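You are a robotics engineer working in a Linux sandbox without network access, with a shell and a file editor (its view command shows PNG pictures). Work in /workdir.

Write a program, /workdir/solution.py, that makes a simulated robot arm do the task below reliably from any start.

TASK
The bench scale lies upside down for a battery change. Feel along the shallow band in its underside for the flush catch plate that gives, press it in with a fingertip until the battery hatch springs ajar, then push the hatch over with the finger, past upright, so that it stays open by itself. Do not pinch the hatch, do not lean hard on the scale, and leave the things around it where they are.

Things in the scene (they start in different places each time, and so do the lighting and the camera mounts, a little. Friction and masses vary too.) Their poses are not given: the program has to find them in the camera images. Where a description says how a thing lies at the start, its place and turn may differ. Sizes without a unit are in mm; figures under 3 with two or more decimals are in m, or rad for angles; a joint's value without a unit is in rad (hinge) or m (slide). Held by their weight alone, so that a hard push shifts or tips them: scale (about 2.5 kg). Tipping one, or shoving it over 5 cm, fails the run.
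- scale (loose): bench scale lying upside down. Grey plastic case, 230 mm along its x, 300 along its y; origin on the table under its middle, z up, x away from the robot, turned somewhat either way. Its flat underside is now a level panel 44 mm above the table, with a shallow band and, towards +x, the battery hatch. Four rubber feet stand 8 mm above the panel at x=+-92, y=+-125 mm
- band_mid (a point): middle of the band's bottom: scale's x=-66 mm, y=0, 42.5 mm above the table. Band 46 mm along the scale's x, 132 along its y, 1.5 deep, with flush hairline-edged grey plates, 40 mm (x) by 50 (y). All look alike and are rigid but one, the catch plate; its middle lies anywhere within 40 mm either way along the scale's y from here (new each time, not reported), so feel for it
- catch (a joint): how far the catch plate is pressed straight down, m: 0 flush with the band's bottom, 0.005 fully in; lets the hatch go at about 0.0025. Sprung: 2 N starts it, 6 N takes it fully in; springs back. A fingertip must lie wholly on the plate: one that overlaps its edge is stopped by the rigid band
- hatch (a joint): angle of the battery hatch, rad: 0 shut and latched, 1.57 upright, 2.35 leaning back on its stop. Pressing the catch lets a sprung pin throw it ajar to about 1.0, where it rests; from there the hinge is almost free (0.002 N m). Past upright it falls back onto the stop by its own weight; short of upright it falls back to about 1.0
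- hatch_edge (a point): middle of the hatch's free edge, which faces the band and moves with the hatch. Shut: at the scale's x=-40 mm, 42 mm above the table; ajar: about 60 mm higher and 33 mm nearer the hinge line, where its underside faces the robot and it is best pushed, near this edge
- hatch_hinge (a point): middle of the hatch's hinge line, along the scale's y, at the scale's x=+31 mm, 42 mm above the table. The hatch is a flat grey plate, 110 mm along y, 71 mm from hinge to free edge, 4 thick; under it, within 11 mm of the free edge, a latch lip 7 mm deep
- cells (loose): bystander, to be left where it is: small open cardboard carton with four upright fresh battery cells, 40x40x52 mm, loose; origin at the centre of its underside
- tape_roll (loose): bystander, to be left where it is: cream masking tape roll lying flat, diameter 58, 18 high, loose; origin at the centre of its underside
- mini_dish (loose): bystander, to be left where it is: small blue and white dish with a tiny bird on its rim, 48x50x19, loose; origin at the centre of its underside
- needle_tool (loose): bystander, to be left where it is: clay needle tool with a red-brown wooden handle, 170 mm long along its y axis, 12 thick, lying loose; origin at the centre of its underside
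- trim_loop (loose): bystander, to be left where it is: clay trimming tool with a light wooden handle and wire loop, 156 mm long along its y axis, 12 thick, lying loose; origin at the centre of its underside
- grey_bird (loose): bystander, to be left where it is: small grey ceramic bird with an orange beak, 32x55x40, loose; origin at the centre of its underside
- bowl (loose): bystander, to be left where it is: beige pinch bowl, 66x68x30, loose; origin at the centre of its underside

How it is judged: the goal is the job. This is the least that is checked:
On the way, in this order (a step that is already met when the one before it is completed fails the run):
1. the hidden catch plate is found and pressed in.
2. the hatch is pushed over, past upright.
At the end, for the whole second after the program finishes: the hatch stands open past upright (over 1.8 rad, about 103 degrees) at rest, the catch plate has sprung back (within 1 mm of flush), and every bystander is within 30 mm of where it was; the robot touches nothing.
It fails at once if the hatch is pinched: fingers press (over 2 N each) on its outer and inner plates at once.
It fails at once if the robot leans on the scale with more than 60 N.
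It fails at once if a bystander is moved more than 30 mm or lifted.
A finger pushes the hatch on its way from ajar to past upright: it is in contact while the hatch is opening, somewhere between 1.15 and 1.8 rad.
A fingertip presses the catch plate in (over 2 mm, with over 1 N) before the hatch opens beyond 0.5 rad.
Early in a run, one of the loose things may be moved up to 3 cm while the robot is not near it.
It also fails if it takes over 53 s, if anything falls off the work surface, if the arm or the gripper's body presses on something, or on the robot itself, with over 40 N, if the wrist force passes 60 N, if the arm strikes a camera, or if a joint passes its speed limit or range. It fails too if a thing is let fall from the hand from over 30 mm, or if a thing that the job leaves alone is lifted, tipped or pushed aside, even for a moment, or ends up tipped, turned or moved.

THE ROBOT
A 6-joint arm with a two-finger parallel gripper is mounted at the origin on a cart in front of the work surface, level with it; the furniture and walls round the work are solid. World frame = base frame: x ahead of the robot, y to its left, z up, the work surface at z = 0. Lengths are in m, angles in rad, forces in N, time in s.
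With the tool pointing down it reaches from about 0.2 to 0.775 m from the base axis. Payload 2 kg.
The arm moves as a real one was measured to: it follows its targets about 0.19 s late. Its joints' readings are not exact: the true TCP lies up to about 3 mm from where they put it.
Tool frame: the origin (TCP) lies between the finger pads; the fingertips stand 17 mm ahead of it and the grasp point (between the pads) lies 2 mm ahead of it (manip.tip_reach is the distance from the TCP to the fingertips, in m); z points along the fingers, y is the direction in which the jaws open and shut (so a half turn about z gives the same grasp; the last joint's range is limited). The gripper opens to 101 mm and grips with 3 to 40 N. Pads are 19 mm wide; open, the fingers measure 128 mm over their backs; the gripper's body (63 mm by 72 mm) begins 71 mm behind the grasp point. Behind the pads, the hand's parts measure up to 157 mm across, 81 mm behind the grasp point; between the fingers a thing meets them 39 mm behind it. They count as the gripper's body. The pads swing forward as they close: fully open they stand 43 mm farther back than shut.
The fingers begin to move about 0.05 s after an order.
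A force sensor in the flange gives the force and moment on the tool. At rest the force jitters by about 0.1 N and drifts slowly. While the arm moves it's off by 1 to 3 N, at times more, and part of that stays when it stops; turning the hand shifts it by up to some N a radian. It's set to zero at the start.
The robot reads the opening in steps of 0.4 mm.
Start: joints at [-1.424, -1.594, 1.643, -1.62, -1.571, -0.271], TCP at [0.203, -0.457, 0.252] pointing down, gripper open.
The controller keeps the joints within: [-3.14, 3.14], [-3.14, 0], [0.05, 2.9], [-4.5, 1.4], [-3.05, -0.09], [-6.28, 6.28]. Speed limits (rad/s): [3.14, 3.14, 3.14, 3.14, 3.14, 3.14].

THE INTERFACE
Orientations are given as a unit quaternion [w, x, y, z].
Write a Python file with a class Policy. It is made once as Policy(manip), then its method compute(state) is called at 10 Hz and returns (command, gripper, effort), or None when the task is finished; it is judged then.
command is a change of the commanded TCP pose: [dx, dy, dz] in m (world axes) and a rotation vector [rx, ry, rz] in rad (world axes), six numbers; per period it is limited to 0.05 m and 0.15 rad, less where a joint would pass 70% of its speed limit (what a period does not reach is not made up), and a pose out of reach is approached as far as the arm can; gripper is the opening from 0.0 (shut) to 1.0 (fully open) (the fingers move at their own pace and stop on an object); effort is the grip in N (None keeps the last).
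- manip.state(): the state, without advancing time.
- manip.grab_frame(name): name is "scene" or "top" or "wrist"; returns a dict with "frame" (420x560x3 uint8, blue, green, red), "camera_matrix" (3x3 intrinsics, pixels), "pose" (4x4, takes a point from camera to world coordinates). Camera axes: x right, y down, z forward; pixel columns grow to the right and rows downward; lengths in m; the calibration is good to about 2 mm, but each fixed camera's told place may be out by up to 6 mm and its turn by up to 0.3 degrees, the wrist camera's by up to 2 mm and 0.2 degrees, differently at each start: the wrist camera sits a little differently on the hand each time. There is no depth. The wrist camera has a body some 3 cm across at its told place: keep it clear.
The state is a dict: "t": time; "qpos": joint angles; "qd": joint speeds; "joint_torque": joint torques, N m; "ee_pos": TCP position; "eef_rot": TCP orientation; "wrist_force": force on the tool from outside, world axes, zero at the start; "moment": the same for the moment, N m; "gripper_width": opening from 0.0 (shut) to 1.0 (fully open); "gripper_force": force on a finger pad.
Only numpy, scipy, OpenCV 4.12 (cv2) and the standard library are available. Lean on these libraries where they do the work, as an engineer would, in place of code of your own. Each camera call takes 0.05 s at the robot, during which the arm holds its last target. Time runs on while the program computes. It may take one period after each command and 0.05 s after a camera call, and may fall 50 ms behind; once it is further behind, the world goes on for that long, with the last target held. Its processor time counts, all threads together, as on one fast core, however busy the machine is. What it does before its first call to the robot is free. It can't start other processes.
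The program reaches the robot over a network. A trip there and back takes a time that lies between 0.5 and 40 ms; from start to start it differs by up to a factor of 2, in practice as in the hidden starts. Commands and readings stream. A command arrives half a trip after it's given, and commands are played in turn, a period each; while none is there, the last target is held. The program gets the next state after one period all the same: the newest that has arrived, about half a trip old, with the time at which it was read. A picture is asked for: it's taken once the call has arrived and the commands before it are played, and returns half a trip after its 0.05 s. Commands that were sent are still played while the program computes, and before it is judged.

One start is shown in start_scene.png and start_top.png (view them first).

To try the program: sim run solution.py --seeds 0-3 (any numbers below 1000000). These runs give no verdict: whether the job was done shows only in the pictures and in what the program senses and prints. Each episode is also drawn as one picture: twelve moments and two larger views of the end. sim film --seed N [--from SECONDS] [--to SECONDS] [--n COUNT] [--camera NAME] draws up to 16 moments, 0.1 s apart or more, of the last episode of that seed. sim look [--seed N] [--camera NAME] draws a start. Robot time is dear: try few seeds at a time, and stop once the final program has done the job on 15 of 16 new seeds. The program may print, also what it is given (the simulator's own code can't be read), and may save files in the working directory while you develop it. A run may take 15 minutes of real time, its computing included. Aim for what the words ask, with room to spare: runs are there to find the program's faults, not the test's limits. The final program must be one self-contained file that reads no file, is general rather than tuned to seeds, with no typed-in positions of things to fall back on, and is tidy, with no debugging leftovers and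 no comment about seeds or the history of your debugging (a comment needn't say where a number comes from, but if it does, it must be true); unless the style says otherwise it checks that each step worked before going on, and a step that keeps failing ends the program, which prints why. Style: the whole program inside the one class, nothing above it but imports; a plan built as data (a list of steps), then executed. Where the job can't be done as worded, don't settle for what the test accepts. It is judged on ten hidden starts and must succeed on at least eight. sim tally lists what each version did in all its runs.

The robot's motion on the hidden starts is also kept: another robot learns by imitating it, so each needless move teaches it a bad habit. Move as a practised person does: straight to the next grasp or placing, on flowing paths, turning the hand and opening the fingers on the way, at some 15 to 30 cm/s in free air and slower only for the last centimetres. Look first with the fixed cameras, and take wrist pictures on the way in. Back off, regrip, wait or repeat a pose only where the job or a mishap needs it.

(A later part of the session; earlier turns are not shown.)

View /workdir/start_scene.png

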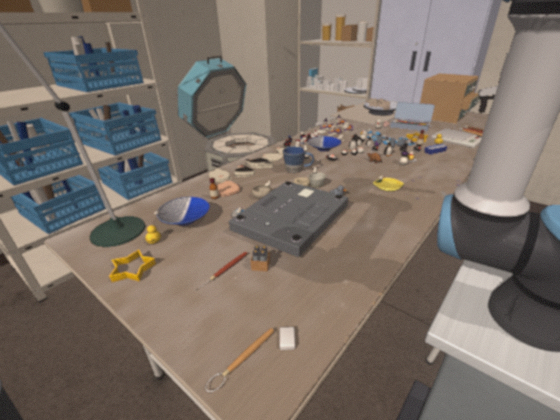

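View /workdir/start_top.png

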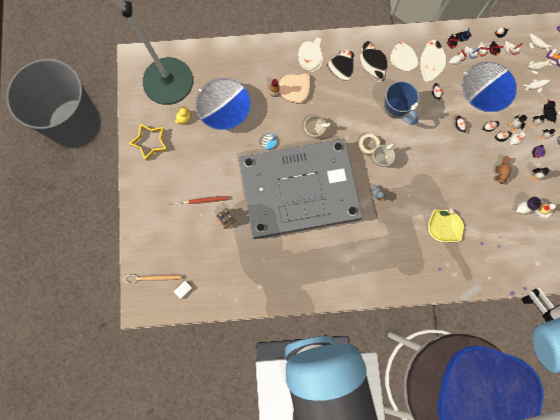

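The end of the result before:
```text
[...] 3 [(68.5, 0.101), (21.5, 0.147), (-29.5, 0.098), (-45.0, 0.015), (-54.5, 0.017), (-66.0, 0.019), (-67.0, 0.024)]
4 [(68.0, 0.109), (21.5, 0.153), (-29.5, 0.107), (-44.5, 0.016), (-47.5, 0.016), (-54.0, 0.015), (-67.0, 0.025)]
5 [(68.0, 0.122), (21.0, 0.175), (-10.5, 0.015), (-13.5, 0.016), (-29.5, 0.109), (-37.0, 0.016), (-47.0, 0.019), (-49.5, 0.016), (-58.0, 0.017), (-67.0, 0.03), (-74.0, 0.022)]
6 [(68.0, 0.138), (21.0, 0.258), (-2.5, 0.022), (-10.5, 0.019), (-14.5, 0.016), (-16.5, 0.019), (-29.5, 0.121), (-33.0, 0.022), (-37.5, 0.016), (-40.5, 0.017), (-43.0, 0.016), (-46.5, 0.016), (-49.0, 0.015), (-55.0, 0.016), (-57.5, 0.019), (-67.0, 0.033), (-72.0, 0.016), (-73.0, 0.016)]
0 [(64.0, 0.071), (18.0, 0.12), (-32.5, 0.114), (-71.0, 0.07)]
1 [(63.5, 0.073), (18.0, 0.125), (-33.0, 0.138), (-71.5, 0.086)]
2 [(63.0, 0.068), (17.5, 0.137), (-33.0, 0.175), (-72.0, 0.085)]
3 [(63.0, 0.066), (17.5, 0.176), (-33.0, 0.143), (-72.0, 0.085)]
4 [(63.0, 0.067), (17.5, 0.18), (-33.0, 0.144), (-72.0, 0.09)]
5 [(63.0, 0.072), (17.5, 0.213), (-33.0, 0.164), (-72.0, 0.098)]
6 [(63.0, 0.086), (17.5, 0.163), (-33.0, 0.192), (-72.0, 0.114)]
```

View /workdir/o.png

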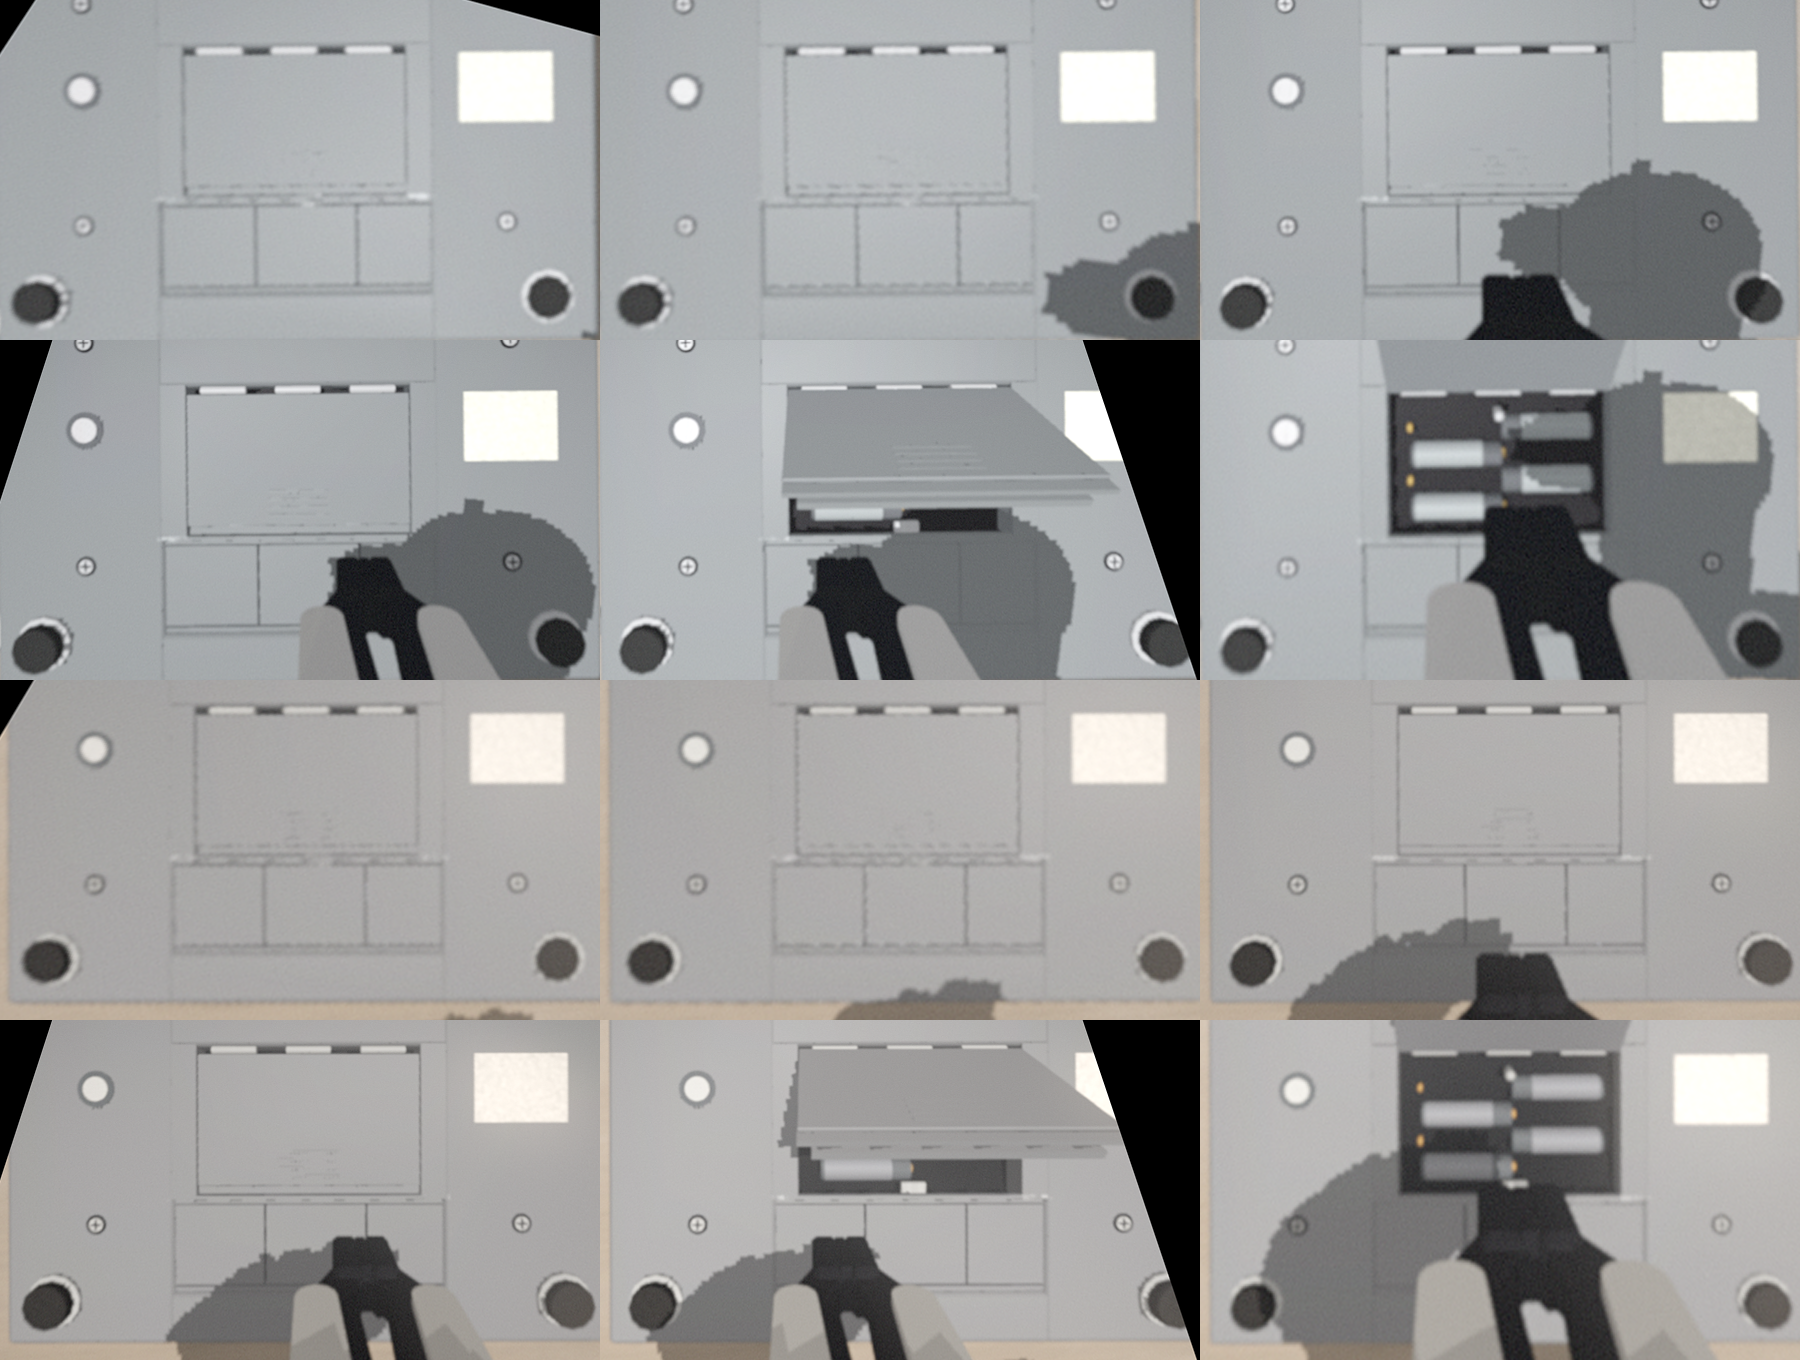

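```bash
cd /workdir; cat > solution.py <<'E'
from collections import deque
from itertools import permutations

import cv2
import numpy as np
from scipy.interpolate import BPoly
from scipy.ndimage import maximum_filter
from scipy.spatial.transform import Rotation, Slerp


class Policy:
    """Opens the battery hatch of an upturned bench scale with the shut fingertips.

    Points in a level plane are complex numbers x + iy. A frame in such a plane is a
    pair (origin, unit x axis). Heights and paths are those of the fingertips.
    Each step of the plan is a generator: it yields robot commands, and returns None
    if it worked or else the reason why it did not.
    """

    # The scale, in its own frame (m).
    FEET = np.array([-0.092 + 0.125j, -0.092 - 0.125j, 0.092 + 0.125j, 0.092 - 0.125j])
    FOOT_Z = 0.051
    FOOT_RADIUS = 0.0105
    PANEL_Z = 0.044
    BAND_X = -0.066
    BAND_Z = 0.0425
    PLATE_PITCH = 0.0506
    CATCH_RANGE = 0.040
    # Stretches of the battery well's rim: (middle, direction into the well, length).
    RIM_SEEN_AJAR = [(-0.040, 1, 0.096)]
    RIM_SEEN_OPEN = [(0.055j, -1j, 0.050), (-0.055j, 1j, 0.050)]

    # Motion (m, s).
    PERIOD = 0.1
    ACCELERATION = 0.5
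    TRAVEL_SPEED = 0.28
    NEAR_SPEED = 0.18
    PUSH_SPEED = 0.07
    FEEL_SPEED = 0.003
    VIEW_Z = 0.165
    PUSH_Z = 0.090

    # Forces (N).
    GRIP = 20.0
    TOUCH = 1.5
    FIRM = 7.0
    BLOCKED = 10.0

    TRIES = 3
    UP = np.array([0.0, 0.0, 1.0])

    def __init__(self, manip):
        self.manip = manip
        self.state = None
        self.forces = deque(maxlen=7)
        self.tip = None                 # commanded fingertip position
        self.turn = None                # commanded hand orientation
        self.velocity = np.zeros(3)     # commanded fingertip velocity
        self.scale = None               # the scale's frame
        self.spots = []                 # where to feel, along the scale's y
        plan = [
            # (name, action, what to do before trying it again)
            ("find the scale", self.find_scale, self.pause),
            ("reach towards the band", self.reach_in, None),
            ("look at the band", self.survey_band, self.back_off),
            ("find and press the catch", self.press_catch, self.look_again),
            ("push the hatch over", self.push_hatch, self.look_again),
        ]
        self.commands = self.execute(plan)

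    def compute(self, state):
        self.state = state
        self.forces.append(np.array(state["wrist_force"]))
        if self.tip is None:
            self.tip = self.measured_tip()
            self.turn = Rotation.from_quat(np.roll(state["eef_rot"], -1))
        return next(self.commands, None)

    def execute(self, plan):
        for name, action, recover in plan:
            for attempt in range(1, self.TRIES + 1):
                fault = yield from action()
                if fault is None:
                    break
                if recover is None or attempt == self.TRIES:
                    print(f"Stopped, could not {name}: {fault}.")
                    return
                print(f"Trying again to {name}: {fault}.")
                yield from recover()
        print("The hatch stands open.")

    # ---------------------------------------------------------------- steps

    def find_scale(self):
        """Find the scale by its feet in a fixed camera's picture."""
        yield from ()
        for camera in ("top", "scene"):
            view = self.manip.grab_frame(camera)
            discs = self.dark_discs(view, (0.55, 1), (0.8, 1.2), 0.002)
            self.scale = self.fit_feet(discs, least=3)
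            if self.scale is not None:
                return None
        return "its feet are not seen by the fixed cameras"

    def reach_in(self):
        """Shut the fingers and square the hand to the scale on the way to the band."""
        above = self.point(self.BAND_X, 0, self.VIEW_Z)
        back = (self.tip - above) * [1, 1, 0]
        back /= np.linalg.norm(back)
        path = [above + 0.20 * back + 0.07 * self.UP, above + 0.05 * back]
        square = Rotation.from_euler("xz", [np.pi, np.angle(self.scale[1])])
        yield from self.glide(path, self.TRAVEL_SPEED, self.NEAR_SPEED, turn=square)
        if np.linalg.norm(self.measured_tip() - self.tip) > 0.12:
            return "the arm does not follow"
        if self.state["gripper_width"] > 0.05:
            return "the fingers did not shut"
        return None

    def survey_band(self):
        """Refine the scale's frame and find the plates in one wrist picture."""
        yield from ()
        view = self.manip.grab_frame("wrist")
        discs = self.dark_discs(view, self.scale, (0.32, 0.39), 0.001)
        scale = self.fit_feet(discs, least=2, near=self.scale[0])
        if scale is None:
            return "the scale's feet are not seen by the wrist camera"
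        self.scale = scale
        self.spots = self.plate_middles(view)
        return None

    def press_catch(self):
        """Feel one plate after another until one gives and the hatch springs ajar."""
        hover_z = self.BAND_Z + 0.004
        for y in self.spots:
            hover = self.point(self.BAND_X, y, hover_z)
            drop = self.tip[2] - hover_z
            lead = 0.2 * self.velocity if drop > 0.02 else 0.015 * self.UP
            path = [self.tip + lead, hover + max(0.6 * drop, 0.015) * self.UP, hover]
            yield from self.glide(path, self.NEAR_SPEED)
            surface_z, give = yield from self.feel()
            if surface_z is None:
                return "the fingertip met nothing at the band's height"
            if give > 0.0015:
                yield from self.pause()
                if self.well_shows(self.RIM_SEEN_AJAR) > 0.4:
                    return None
            hover_z = max(surface_z + 0.0015, self.BAND_Z - 0.002)
            yield self.command(np.r_[self.tip[:2], hover_z])
        return "no plate let the hatch go"

    def push_hatch(self):
        """Swing up behind the hatch's free edge, push it past upright and lift away."""
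        origin, axis = self.scale
        y = ((complex(*self.tip[:2]) - origin) / axis).imag
        lane = np.clip(y, -0.025, 0.025)
        corner = self.point(self.BAND_X, y, self.PUSH_Z)
        behind, over, beyond = (self.point(x, lane, self.PUSH_Z) for x in (-0.034, 0.035, 0.046))
        yield from self.glide([corner, behind], self.NEAR_SPEED, self.PUSH_SPEED)
        rest = np.median(self.forces, axis=0)
        for command in self.glide([over], self.PUSH_SPEED, self.PUSH_SPEED):
            if np.linalg.norm(self.forces[-1] - rest) > self.BLOCKED:
                return "something resists the finger"
            yield command
        yield from self.glide([beyond, beyond + 0.012 * self.UP], self.PUSH_SPEED, self.PUSH_SPEED)
        yield from self.glide([beyond + 0.055 * self.UP], self.NEAR_SPEED)
        yield from self.pause()
        if self.well_shows(self.RIM_SEEN_OPEN) < 0.7:
            return "it still covers the battery well"
        return None

    def back_off(self):
        """Go to where the wrist camera overlooks the band."""
        above = self.point(self.BAND_X, 0, self.VIEW_Z + 0.02)
        self.velocity = np.zeros(3)
        yield from self.glide([np.r_[self.tip[:2], above[2]], above], self.NEAR_SPEED)
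        yield from self.pause()

    def look_again(self):
        yield from self.back_off()
        fault = yield from self.survey_band()
        if fault is not None:
            print(f"Keeping the scale's last known place: {fault}.")

    # --------------------------------------------------------------- motion

    def measured_tip(self):
        return self.state["ee_pos"] - self.manip.tip_reach * self.UP

    def point(self, x, y, z):
        """World position of a point given in the scale's frame."""
        origin, axis = self.scale
        place = origin + axis * complex(x, y)
        return np.array([place.real, place.imag, z])

    def command(self, tip, turn=None):
        """The command that takes the shut fingers to a pose in one period."""
        turn = self.turn if turn is None else turn
        change = np.r_[tip - self.tip, (turn * self.turn.inv()).as_rotvec()]
        self.tip, self.turn, self.velocity = tip, turn, change[:3] / self.PERIOD
        return change, 0.0, self.GRIP

    def pause(self):
        """Let the arm catch up with its target."""
        for _ in range(3):
            yield self.command(self.tip)

    def glide(self, controls, speed, end_speed=0.0, turn=None):
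        """Follow a Bezier curve on from the present target and speed."""
        controls = np.array([self.tip, *controls])
        curve = BPoly(controls[:, None], [0, 1])
        shares = np.linspace(0, 1, 400)
        pieces = np.linalg.norm(np.diff(curve(shares), axis=0), axis=1)
        gone = np.r_[0, np.cumsum(pieces)]
        if gone[-1] < 1e-4:
            return
        rising = np.sqrt(self.velocity @ self.velocity + 2 * self.ACCELERATION * gone)
        falling = np.sqrt(end_speed ** 2 + 2 * self.ACCELERATION * (gone[-1] - gone))
        speeds = np.minimum(speed, np.minimum(rising, falling))
        times = np.r_[0, np.cumsum(2 * pieces / (speeds[1:] + speeds[:-1]))]
        turns = Slerp([0, 1], Rotation.concatenate([self.turn, self.turn if turn is None else turn]))
        periods = max(1, round(times[-1] / self.PERIOD))
        for part in np.arange(1, periods + 1) / periods:
            tip = curve(np.interp(part * times[-1], times, shares))
            yield self.command(tip, turns(np.sin(part * np.pi / 2) ** 2))

    def feel(self):
        """Press down until the surface holds firm or has given enough to free the hatch.

        Returns the surface's height (None if there was none) and how far it gave.
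        """
        rest = np.median(self.forces, axis=0)[2]
        surface_z = self.tip[2]
        while self.tip[2] > self.BAND_Z - 0.011:
            z = self.measured_tip()[2]
            force = self.forces[-1][2] - rest
            if force < self.TOUCH:
                surface_z = min(surface_z, z)
            elif force > self.FIRM or surface_z - z > 0.0034:
                return surface_z, surface_z - z
            yield self.command(self.tip - self.FEEL_SPEED * self.PERIOD * self.UP)
        return None, 0.0

    # --------------------------------------------------------------- vision

    @staticmethod
    def plan_view(view, frame, z, size, pixel):
        """Log brightness of a level patch centred on a frame, with its rows' x and columns' y."""
        origin, axis = frame
        xs, ys = (pixel * np.arange(round(side / pixel) + 1) - side / 2 for side in size)
        basis = np.array([1j * axis * pixel, axis * pixel, origin + axis * complex(xs[0], ys[0])])
        to_world = np.array([basis.real, basis.imag, [0, 0, z], [0, 0, 1]])
        to_image = view["camera_matrix"] @ np.linalg.inv(view["pose"])[:3] @ to_world
        grey = cv2.cvtColor(view["frame"], cv2.COLOR_BGR2GRAY).astype(np.float32)
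        patch = cv2.warpPerspective(grey, to_image, (len(ys), len(xs)),
                                    flags=cv2.INTER_LINEAR | cv2.WARP_INVERSE_MAP,
                                    borderMode=cv2.BORDER_REPLICATE)
        return np.log(patch + 5), xs, ys

    def dark_discs(self, view, frame, size, pixel):
        """World places, within a patch, of the things that look most like rubber feet."""
        patch, xs, ys = self.plan_view(view, frame, self.FOOT_Z, size, pixel)
        half = round(1.4 * self.FOOT_RADIUS / pixel)
        radii = pixel * np.hypot(*np.mgrid[-half:half + 1, -half:half + 1])
        template = (radii > self.FOOT_RADIUS).astype(np.float32)
        likeness = cv2.matchTemplate(patch, template, cv2.TM_CCOEFF_NORMED)
        contrast = cv2.matchTemplate(patch, template, cv2.TM_CCOEFF) / (template.var() * template.size)
        peaks = (likeness == maximum_filter(likeness, 2 * half)) & (likeness > 0.55) & (contrast > 0.3)
        rows, columns = np.argwhere(peaks)[np.argsort(-likeness[peaks])[:24]].T + half
        return frame[0] + frame[1] * (xs[rows] + 1j * ys[columns])

    def fit_feet(self, discs, least, near=None):
        """The scale's frame that puts its feet best on the discs, or None."""
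        tolerance = 0.008
        span = self.FEET[0] - self.FEET[1]
        best, best_cost = None, np.inf
        for left, right in permutations(discs, 2):
            axis = (left - right) / span
            if abs(abs(left - right) - abs(span)) > tolerance or axis.real < 0.5:
                continue
            for left_foot in self.FEET[::2]:
                origin = left - axis * left_foot
                if near is not None and abs(origin - near) > 0.055:
                    continue
                gaps = np.abs((origin + axis * self.FEET)[:, None] - discs)
                seen = gaps.min(axis=1) < tolerance
                cost = np.minimum(gaps.min(axis=1), tolerance).sum()
                if seen.sum() >= least and cost < best_cost:
                    best, best_cost = (self.FEET[seen], discs[gaps.argmin(axis=1)[seen]]), cost
        if best is None:
            return None
        feet, found = best
        axis = np.exp(1j * np.angle(np.vdot(feet - feet.mean(), found)))
        return found.mean() - axis * feet.mean(), axis

    def plate_middles(self, view):
        """The scale's y of each plate that may be the catch, in the order to feel them.

        If the hairlines between the plates do not show, the spots lie so close together
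        that one of them must be wholly on the catch.
        """
        origin, axis = self.scale
        band = (origin + axis * self.BAND_X, axis)
        patch, _, ys = self.plan_view(view, band, self.BAND_Z, (0.030, 0.124), 0.0005)
        lines = np.median(cv2.morphologyEx(patch, cv2.MORPH_BLACKHAT, np.ones((1, 11))), axis=0)
        shifts = self.PLATE_PITCH * np.linspace(-0.5, 0.5, 101)
        seams = shifts[:, None] + self.PLATE_PITCH * np.arange(-1.5, 2)
        scores = np.interp(seams, ys, lines, left=0, right=0).sum(axis=1)
        if scores.max() - np.median(scores) < 0.05:
            return list(self.CATCH_RANGE * np.linspace(-0.8, 0.8, 5))
        middles = shifts[scores.argmax()] + self.PLATE_PITCH * np.arange(-1, 2)
        middles = middles[np.abs(middles) < self.CATCH_RANGE + 0.004]
        return sorted(middles, key=lambda y: (
            abs(y) > self.CATCH_RANGE,
            np.linalg.norm(self.point(self.BAND_X, y, self.BAND_Z) - self.tip)))

    def well_shows(self, stretches):
        """Share of the given rim along which the wrist camera sees the dark battery well."""
        view = self.manip.grab_frame("wrist")
        origin, axis = self.scale
        steps = []
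        for middle, inward, length in stretches:
            rim = (origin + axis * middle, axis * inward)
            patch, xs, _ = self.plan_view(view, rim, self.PANEL_Z, (0.020, length), 0.001)
            steps.append(np.median(patch[xs < -0.002], axis=0) - np.percentile(patch[xs > 0], 30, axis=0))
        return np.mean(np.concatenate(steps) > 0.3)
E
cat > tail.py <<'E'

import pickle, time
Base=Policy
class Spy:
    def __init__(s,m): s.m=m; s.tip_reach=m.tip_reach; s.fr=[]
    def grab_frame(s,n):
        f=s.m.grab_frame(n); s.fr.append((n,f)); return f
class Policy(Base):
    def __init__(s,m): super().__init__(Spy(m)); s.log=[]
    def compute(s,st):
        r=super().compute(st); s.log.append((st,s.tip.copy()))
        if r is None:
            fn='d/r_%d_%d.pkl'%(s.scale[0].real*1e4,s.scale[0].imag*1e4); print(fn)
            pickle.dump((s.log,s.manip.fr,s.scale),open(fn,'wb'))
        return r
    def fit_feet(s,d,**k):
        r=super().fit_feet(d,**k); print('fit',len(d),r and (np.round(r[0]*1000,1),round(np.angle(r[1]),3))); return r
    def plate_middles(s,v):
        r=super().plate_middles(v); print('spots',np.round(r,4)); return r
    def well_shows(s,x):
        r=super().well_shows(x); print('well',round(r,2)); return r
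    def feel(s):
        r=yield from super().feel(); print('feel t=%.1f'%s.state['t'],r[0] and np.round(r,4)); return r
E
cat > off.py <<'E'
from solution import *
import pickle,glob,time
class M:
    tip_reach=.017
    def grab_frame(s,n): return s.v
m=M();P=Policy(m)
for f in sorted(glob.glob('d/s_*')):
    d=pickle.load(open(f,'rb'))
    for c in('top','scene'):
        t=time.process_time();ds=P.dark_discs(d[c],(.55,1),(.8,1.2),.002);r=P.fit_feet(ds,3);print(c,len(ds),r and np.round(r,4),round(time.process_time()-t,3))
for f in glob.glob('d/e_*'):
    log,fr,o,u=pickle.load(open(f,'rb'))
    for i,(t,n,v) in enumerate(fr):
        if n!='wrist':continue
        m.v=v
        if i<7:
            P.scale=(o,u);list(P.survey_band());print(np.round(P.scale,4),np.round(P.spots,4),end=' ')
        print(i,P.well_shows(P.RIM_SEEN_AJAR).round(2),P.well_shows(P.RIM_SEEN_OPEN).round(2))
E
python3 off.py
```

```text
top 17 [0.4775+0.127j  0.9998+0.0206j] 0.025
scene 24 [0.4775+0.135j  0.9998+0.0206j] 0.015
top 19 [0.51  +0.1625j 0.9963-0.086j ] 0.014
scene 20 [0.5115+0.1625j 0.9959-0.0901j] 0.015
top 14 [0.4885+0.1605j 0.9922+0.1246j] 0.014
scene 9 [0.478 +0.1605j 0.9924+0.1229j] 0.014
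top 19 [0.515 +0.0695j 0.9727+0.2322j] 0.013
scene 22 [0.5005+0.082j  0.9725+0.2331j] 0.014
top 14 [0.5475+0.143j  0.9887-0.1502j] 0.014
scene 24 [0.5525+0.1455j 0.9903-0.1391j] 0.014
top 12 [0.49  -0.03j   0.9927-0.1207j] 0.013
scene 12 [0.4965-0.031j  0.9935-0.1139j] 0.015
Traceback (most recent call last):
  File "/workdir/off.py", line 17, in <module>
    P.scale=(o,u);list(P.survey_band());print(np.round(P.scale,4),np.round(P.spots,4),end=' ')
                  ~~~~^^^^^^^^^^^^^^^^^
  File "/workdir/solution.py", line 128, in survey_band
    self.spots = self.plate_middles(view)
                 ~~~~~~~~~~~~~~~~~~^^^^^^
  File "/workdir/solution.py", line 312, in plate_middles
    return sorted(middles, key=lambda y: (
  File "/workdir/solution.py", line 314, in <lambda>
    np.linalg.norm(self.point(self.BAND_X, y, self.BAND_Z) - self.tip)))
                   ~~~~~~~~~~~~~~~~~~~~~~~~~~~~~~~~~~~~~~~~^~~~~~~~~~
TypeError: unsupported operand type(s) for -: 'float' and 'NoneType'
```

```bash
cd /workdir; sed -i 's/P=Policy(m)/P=Policy(m);P.tip=np.array([.3,-.3,.2])/' off.py; python3 off.py | tail -n +13; cat solution.py tail.py > dbg.py; sim run dbg.py --seeds 2-5
```

```text
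[0.5115+0.1582j 0.9968-0.0805j] [-0.0025] 0 0.0 0.0
[0.5116+0.1576j 0.9965-0.0841j] [-0.0025] 1 0.0 0.0
[0.5116+0.1576j 0.9965-0.0841j] [-0.003] 2 0.0 0.0
[0.5118+0.1585j 0.9968-0.0803j] [-0.0035] 3 0.0 0.0
[0.5116+0.159j  0.9968-0.0797j] [-0.004] 4 0.0 0.0
[0.5126+0.1586j 0.9968-0.0805j] [-0.0035] 5 0.0 0.0
[0.5126+0.1586j 0.9968-0.0805j] [-0.004] 6 0.0 0.0
7 0.0 0.0
8 0.0 0.0
9 0.99 0.02
10 0.95 0.04
11 0.96 0.1
14 0.95 0.0
15 0.26 0.51
16 0.55 1.0
[0.481+0.1617j 0.991+0.1341j] [-0.004] 0 0.0 0.0
[0.481 +0.161j  0.9914+0.1309j] [-0.004] 1 0.0 0.0
[0.4815+0.1616j 0.9914+0.1311j] [-0.0051] 2 0.0 0.0
[0.4818+0.1614j 0.9913+0.1315j] [-0.0046] 3 0.0 0.0
[0.4818+0.1614j 0.9913+0.1315j] [-0.0046] 4 0.0 0.0
[0.4818+0.1616j 0.9912+0.1325j] [-0.0051] 5 0.0 0.0
[0.4821+0.1613j 0.991 +0.1342j] [-0.0046] 6 0.0 0.0
7 0.0 0.0
8 0.0 0.0
9 1.0 0.0
10 0.96 0.0
11 0.95 0.03
14 0.92 0.0
15 0.37 0.79
16 0.51 1.0
seed 2: ran (11.82 s)
  peaks (forces smoothed over 0.04 s; joint_speed as a share of its limit): {'wrist_N': 15.56, 'joint_speed': 0.23}
  printed:
    fit 20 (np.complex128(515+69.5j), np.float64(0.234))
    fit 2 (np.complex128(507.4+69.1j), np.float64(0.238))
    spots [-0.0299  0.0207]
    feel t=4.8 [0.0432 0.0003]
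    feel t=7.3 [0.0432 0.0035]
    well 1.0
    well 1.0
    The hatch stands open.
    d/r_5073_690.pkl
seed 3: ran (12.0 s)
  peaks (forces smoothed over 0.04 s; joint_speed as a share of its limit): {'wrist_N': 15.34, 'joint_speed': 0.26}
  printed:
    fit 17 (np.complex128(477.5+127j), np.float64(0.021))
    fit 3 (np.complex128(475.9+133.3j), np.float64(0.025))
    spots [-0.0334  0.0172]
    feel t=4.9 [0.0432 0.0004]
    feel t=7.5 [0.0432 0.0035]
    well 0.96
    well 0.98
    The hatch stands open.
    d/r_4758_1333.pkl
seed 4: ran (11.62 s)
  peaks (forces smoothed over 0.04 s; joint_speed as a share of its limit): {'wrist_N': 15.28, 'joint_speed': 0.23}
  printed:
    fit 12 (np.complex128(490-30j), np.float64(-0.121))
    fit 3 (np.complex128(495.9-31.5j), np.float64(-0.113))
    spots [-0.0314  0.0192]
    feel t=4.5 [0.0432 0.0004]
    feel t=7.2 [0.043  0.0035]
    well 0.98
    well 0.97
    The hatch stands open.
    d/r_4958_-314.pkl
seed 5: ran (10.62 s)
  peaks (forces smoothed over 0.04 s; joint_speed as a share of its limit): {'wrist_N': 5.26, 'joint_speed': 0.24}
  printed:
    fit 14 (np.complex128(547.5+143j), np.float64(-0.151))
    fit 2 (np.complex128(549+142.9j), np.float64(-0.139))
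    spots [-0.0354  0.0152]
    feel t=6.2 [0.0432 0.0035]
    well 1.0
    well 0.74
    The hatch stands open.
    d/r_5489_1428.pkl
seed 2 drawn, picture: /workdir/pics/film_12_2.png
seed 3 drawn, picture: /workdir/pics/film_12_3.png
seed 4 drawn, picture: /workdir/pics/film_12_4.png
seed 5 drawn, picture: /workdir/pics/film_12_5.png
4 run
```

View /workdir/pics/film_12_5.png

```bash
cd /workdir; cat > v4.py <<'E'
import pickle,cv2,numpy as np,sys
np.set_printoptions(suppress=True)
rows=[]
for f in sys.argv[1:]:
    log,fr,(o,u)=pickle.load(open(f,'rb'))
    rows.append(np.hstack([fr[i][1]['frame'] for i in (1,-2,-1)]))
cv2.imwrite('o.png',np.vstack(rows))
def L(p):
    w=(p[0]+1j*p[1]-o)/u; return np.round(np.array([w.real,w.imag,p[2]])*1000,1)
for st,p in log: print('%.2f'%st['t'],L(p),L(st['ee_pos']-[0,0,.017]),st['wrist_force'].round(1))
E
python3 v4.py d/r_5489_1428.pkl d/r_4758_1333.pkl d/r_4958_-314.pkl d/r_5073_690.pkl | tail -n +18
```

View /workdir/o.png

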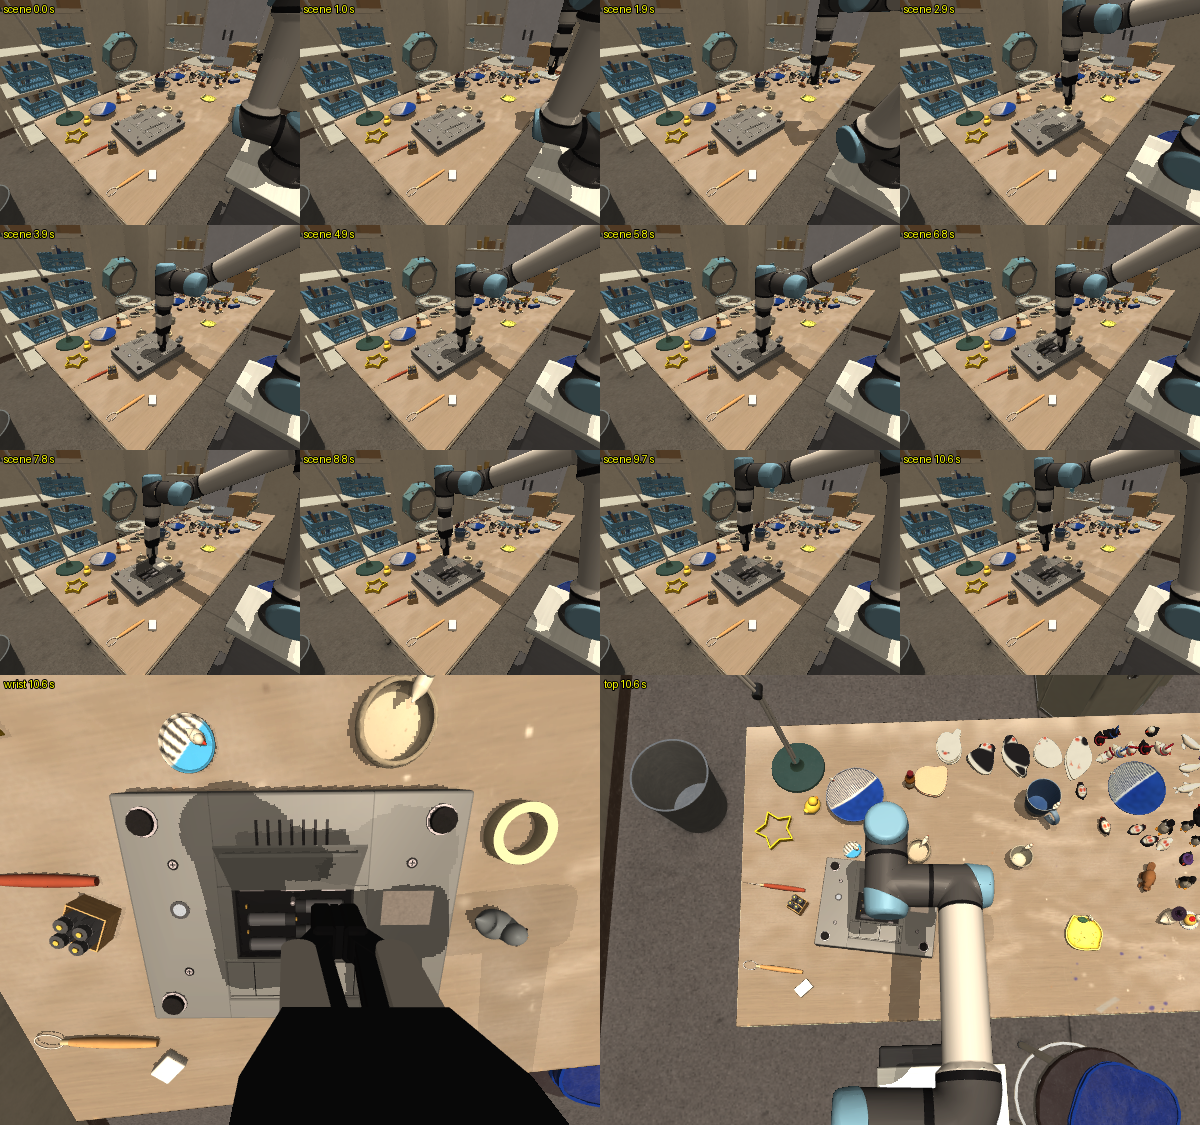

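```text
1.77 [-151.6 -113.9  197.5] [-203.7 -179.3  213.6] [ 0.2  0.6 -0.5]
1.87 [-134.4  -93.1  190.3] [-186.3 -158.1  208.9] [-0.1  0.9  0.1]
1.97 [-117.4  -72.5  182. ] [-168.9 -137.1  203.6] [-0.3  2.2  0.3]
2.07 [-102.3  -54.2  173.1] [-151.6 -116.1  197.4] [ 0.2  1.1 -0.6]
2.17 [-90.3 -39.7 165. ] [-134.5  -95.4  190.2] [-0.9  2.2  0.4]
2.27 [-80.  -28.7 155.2] [-118.2  -75.6  182.2] [ 0.5  1.7 -0.1]
2.45 [-72.4 -23.9 139.8] [-96.5 -48.1 169. ] [-0.9  2.   0. ]
2.55 [-68.6 -24.2 122.2] [-88.6 -39.1 162.9] [-1.3  1.7  1.1]
2.65 [-66.9 -26.1 104.3] [-80.4 -31.4 152.8] [-0.5  2.7  0.4]
2.75 [-66.3 -27.9  86.3] [-73.9 -27.2 138.6] [-0.4  3.3 -0.2]
2.85 [-66.1 -29.2  69.2] [-69.8 -26.1 122.2] [-1.   2.8  0.3]
2.95 [-66.  -29.7  56.6] [-67.4 -26.9 104.8] [-0.6  1.6  0.8]
3.05 [-66.  -29.8  49. ] [-66.3 -28.1  87.3] [-0.4  1.3  0.5]
3.15 [-66.  -29.9  46.5] [-66.  -29.   71.7] [0.3 1.8 0.5]
3.25 [-66.  -29.9  46.2] [-66.  -29.5  59.7] [-0.7  1.7 -0. ]
3.35 [-66.  -29.9  45.9] [-66.1 -29.7  52.2] [0.1 1.6 0.4]
3.45 [-66.  -29.9  45.6] [-66.  -29.8  48.6] [-0.9  2.2  0.1]
3.55 [-66.  -29.9  45.3] [-66.  -29.8  46.9] [-0.3  1.8  0.6]
3.65 [-66.  -29.9  45. ] [-66.  -29.8  46.2] [-0.5  1.8  0.4]
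3.75 [-66.  -29.9  44.7] [-66.  -29.9  45.7] [-0.7  2.   0.9]
3.85 [-66.  -29.9  44.4] [-66.  -29.9  45.3] [-0.6  2.2  0.9]
3.95 [-66.  -29.9  44.1] [-66.  -29.9  45. ] [-0.4  2.2  0.9]
4.05 [-66.  -29.9  43.8] [-66.  -29.9  44.7] [-0.3  1.7  0.7]
4.15 [-66.  -29.9  43.5] [-66.  -29.9  44.4] [-0.5  2.1  0.7]
4.25 [-66.  -29.9  43.2] [-66.  -29.9  44.1] [-0.5  2.   0.5]
4.35 [-66.  -29.9  42.9] [-66.  -29.9  43.8] [-0.4  2.   0.7]
4.45 [-66.  -29.9  42.6] [-66.  -29.9  43.5] [-0.1  2.2  0.9]
4.55 [-66.  -29.9  42.3] [-66.  -29.9  43.2] [-0.   2.1  0.7]
4.65 [-66.  -29.9  42. ] [-66.  -29.9  43. ] [-2.   2.3  5.7]
4.75 [-66.  -29.9  44.7] [-66.  -29.9  42.9] [-5.3  2.8 11.6]
4.85 [-66.  -27.5  49.8] [-65.9 -29.9  42.8] [-6.6  3.  15.2]
4.95 [-66.  -17.2  54.6] [-66.  -29.8  43.3] [-0.4  2.3  0. ]
5.05 [-66.   -0.4  55.8] [-66.  -28.8  45.9] [-0.8  1.5 -0.3]
5.15 [-66.   13.6  52.8] [-65.9 -24.2  49.9] [-0.7  0.5 -0.4]
5.25 [-66.   20.1  47.5] [-65.8 -14.   53.1] [0.1 1.7 0.3]
5.35 [-66.   20.7  44.7] [-65.6  -0.9  53.7] [-0.7  2.3  0.2]
5.45 [-66.   20.7  44.4] [-65.7  10.1  51.4] [-0.5  1.9 -0.1]
5.55 [-66.   20.7  44.1] [-65.9  16.5  48.1] [-0.8  2.   0. ]
5.65 [-66.   20.7  43.8] [-66.   19.2  45.9] [-0.4  2.2 -0.2]
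5.75 [-66.   20.7  43.5] [-66.   20.2  44.9] [-0.3  1.3  0.3]
5.85 [-66.   20.7  43.2] [-66.   20.6  44.3] [-0.6  1.3  0.4]
5.95 [-66.   20.7  42.9] [-66.   20.7  43.9] [-0.7  1.9  0.4]
6.05 [-66.   20.7  42.6] [-66.   20.7  43.5] [-0.9  2.   0.6]
6.15 [-66.   20.7  42.3] [-66.   20.7  43.2] [-0.4  2.2  0.4]
6.25 [-66.   20.7  42. ] [-66.   20.7  43. ] [-1.3  1.5  2.3]
6.35 [-66.   20.7  41.7] [-66.   20.7  42.7] [-1.5  2.   2.8]
6.45 [-66.   20.7  41.4] [-66.   20.7  42.4] [-1.7  1.6  3.1]
6.55 [-66.   20.7  41.1] [-66.   20.7  42.1] [-1.6  1.7  2.9]
6.65 [-66.   20.7  40.8] [-66.   20.7  41.8] [-2.   1.6  2.9]
6.75 [-66.   20.7  40.5] [-66.   20.7  41.5] [-1.8  1.9  3.3]
6.85 [-66.   20.7  40.2] [-66.   20.7  41.2] [-1.9  1.5  3.8]
6.95 [-66.   20.7  39.9] [-66.   20.7  40.9] [-2.1  1.8  3.5]
7.05 [-66.   20.7  39.6] [-66.   20.7  40.6] [-2.4  1.6  4.1]
7.15 [-66.   20.7  39.3] [-66.   20.7  40.3] [-2.1  2.1  3.7]
7.25 [-66.   20.7  39. ] [-66.   20.7  40. ] [-2.9  1.8  4.1]
7.35 [-66.   20.7  39. ] [-66.   20.7  39.8] [-2.9  2.1  4.6]
7.45 [-66.   20.7  39. ] [-66.   20.7  39.5] [-2.9  1.9  4.7]
7.55 [-66.   20.7  39. ] [-66.   20.7  39.3] [-2.9  1.9  5. ]
7.65 [-66.   20.7  41.7] [-66.   20.7  39.2] [-3.2  1.8  4.9]
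7.83 [-65.6  20.7  49.9] [-66.   20.7  39.2] [-2.7  1.7  4.8]
7.93 [-63.6  20.7  63.3] [-66.1  20.7  40.2] [-2.6  1.5  3.7]
8.03 [-56.3  20.7  79.8] [-65.9  20.8  44.1] [-0.6  2.3 -0.5]
8.13 [-43.9  20.7  88.6] [-64.9  20.8  52.3] [-1.   2.  -0.6]
8.23 [-34.   20.7  90. ] [-61.2  20.7  64.6] [-1.3  2.   0. ]
8.33 [-27.1  20.7  90. ] [-53.5  20.6  76.8] [-0.9  1.9  0.4]
8.43 [-20.2  20.7  90. ] [-44.   20.5  84.6] [-0.3  1.5  0.1]
8.53 [-13.3  20.7  90. ] [-35.4  20.6  88.1] [-0.4  2.4  0.4]
8.63 [-6.4 20.7 90. ] [-27.8  20.7  89.4] [-0.6  1.5 -0.2]
8.73 [ 0.5 20.7 90. ] [-20.7  20.7  89.8] [-1.3  1.4 -0.1]
8.83 [ 7.4 20.7 90. ] [-13.7  20.7  90. ] [-1.7  1.4  0.9]
8.93 [14.3 20.7 90. ] [-6.8 20.7 90.1] [-1.1  2.2  0. ]
9.03 [21.2 20.7 90. ] [ 0.1 20.7 90.1] [-1.7  2.  -0.3]
9.13 [28.1 20.7 90. ] [ 7.  20.7 90.1] [-1.1  1.2 -0.5]
9.23 [35.  20.7 90. ] [14.  20.7 90.1] [-0.7  2.3 -0.2]
9.33 [41.  20.7 91.3] [20.9 20.7 90.1] [-0.7  1.9  0. ]
9.43 [45.  20.7 95.9] [27.7 20.7 90.1] [-0.2  2.7  0.4]
9.53 [ 46.   20.7 102. ] [34.3 20.7 90.6] [-0.6  1.6 -0.2]
9.63 [ 46.   20.7 110.4] [39.7 20.7 92.7] [-0.5  1.6 -0.4]
9.73 [ 46.   20.7 123.5] [43.3 20.7 96.8] [-0.5  1.5 -0.9]
9.83 [ 46.   20.7 135.5] [ 44.9  20.7 103. ] [-0.1  2.  -1. ]
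9.93 [ 46.   20.7 142.6] [ 45.7  20.7 112.1] [-0.5  1.4 -0.9]
10.03 [ 46.   20.7 145. ] [ 46.   20.7 123.2] [-0.8  2.8  0.5]
10.13 [ 46.   20.7 145. ] [ 46.2  20.7 133.2] [-0.4  1.5  0.1]
10.23 [ 46.   20.7 145. ] [ 46.2  20.7 139.8] [-0.9  1.5  0.1]
10.33 [ 46.   20.7 145. ] [ 46.1  20.7 143.1] [-0.3  2.1 -0.3]
10.43 [ 46.   20.7 145. ] [ 46.1  20.7 144.3] [-0.4  2.  -0.1]
```

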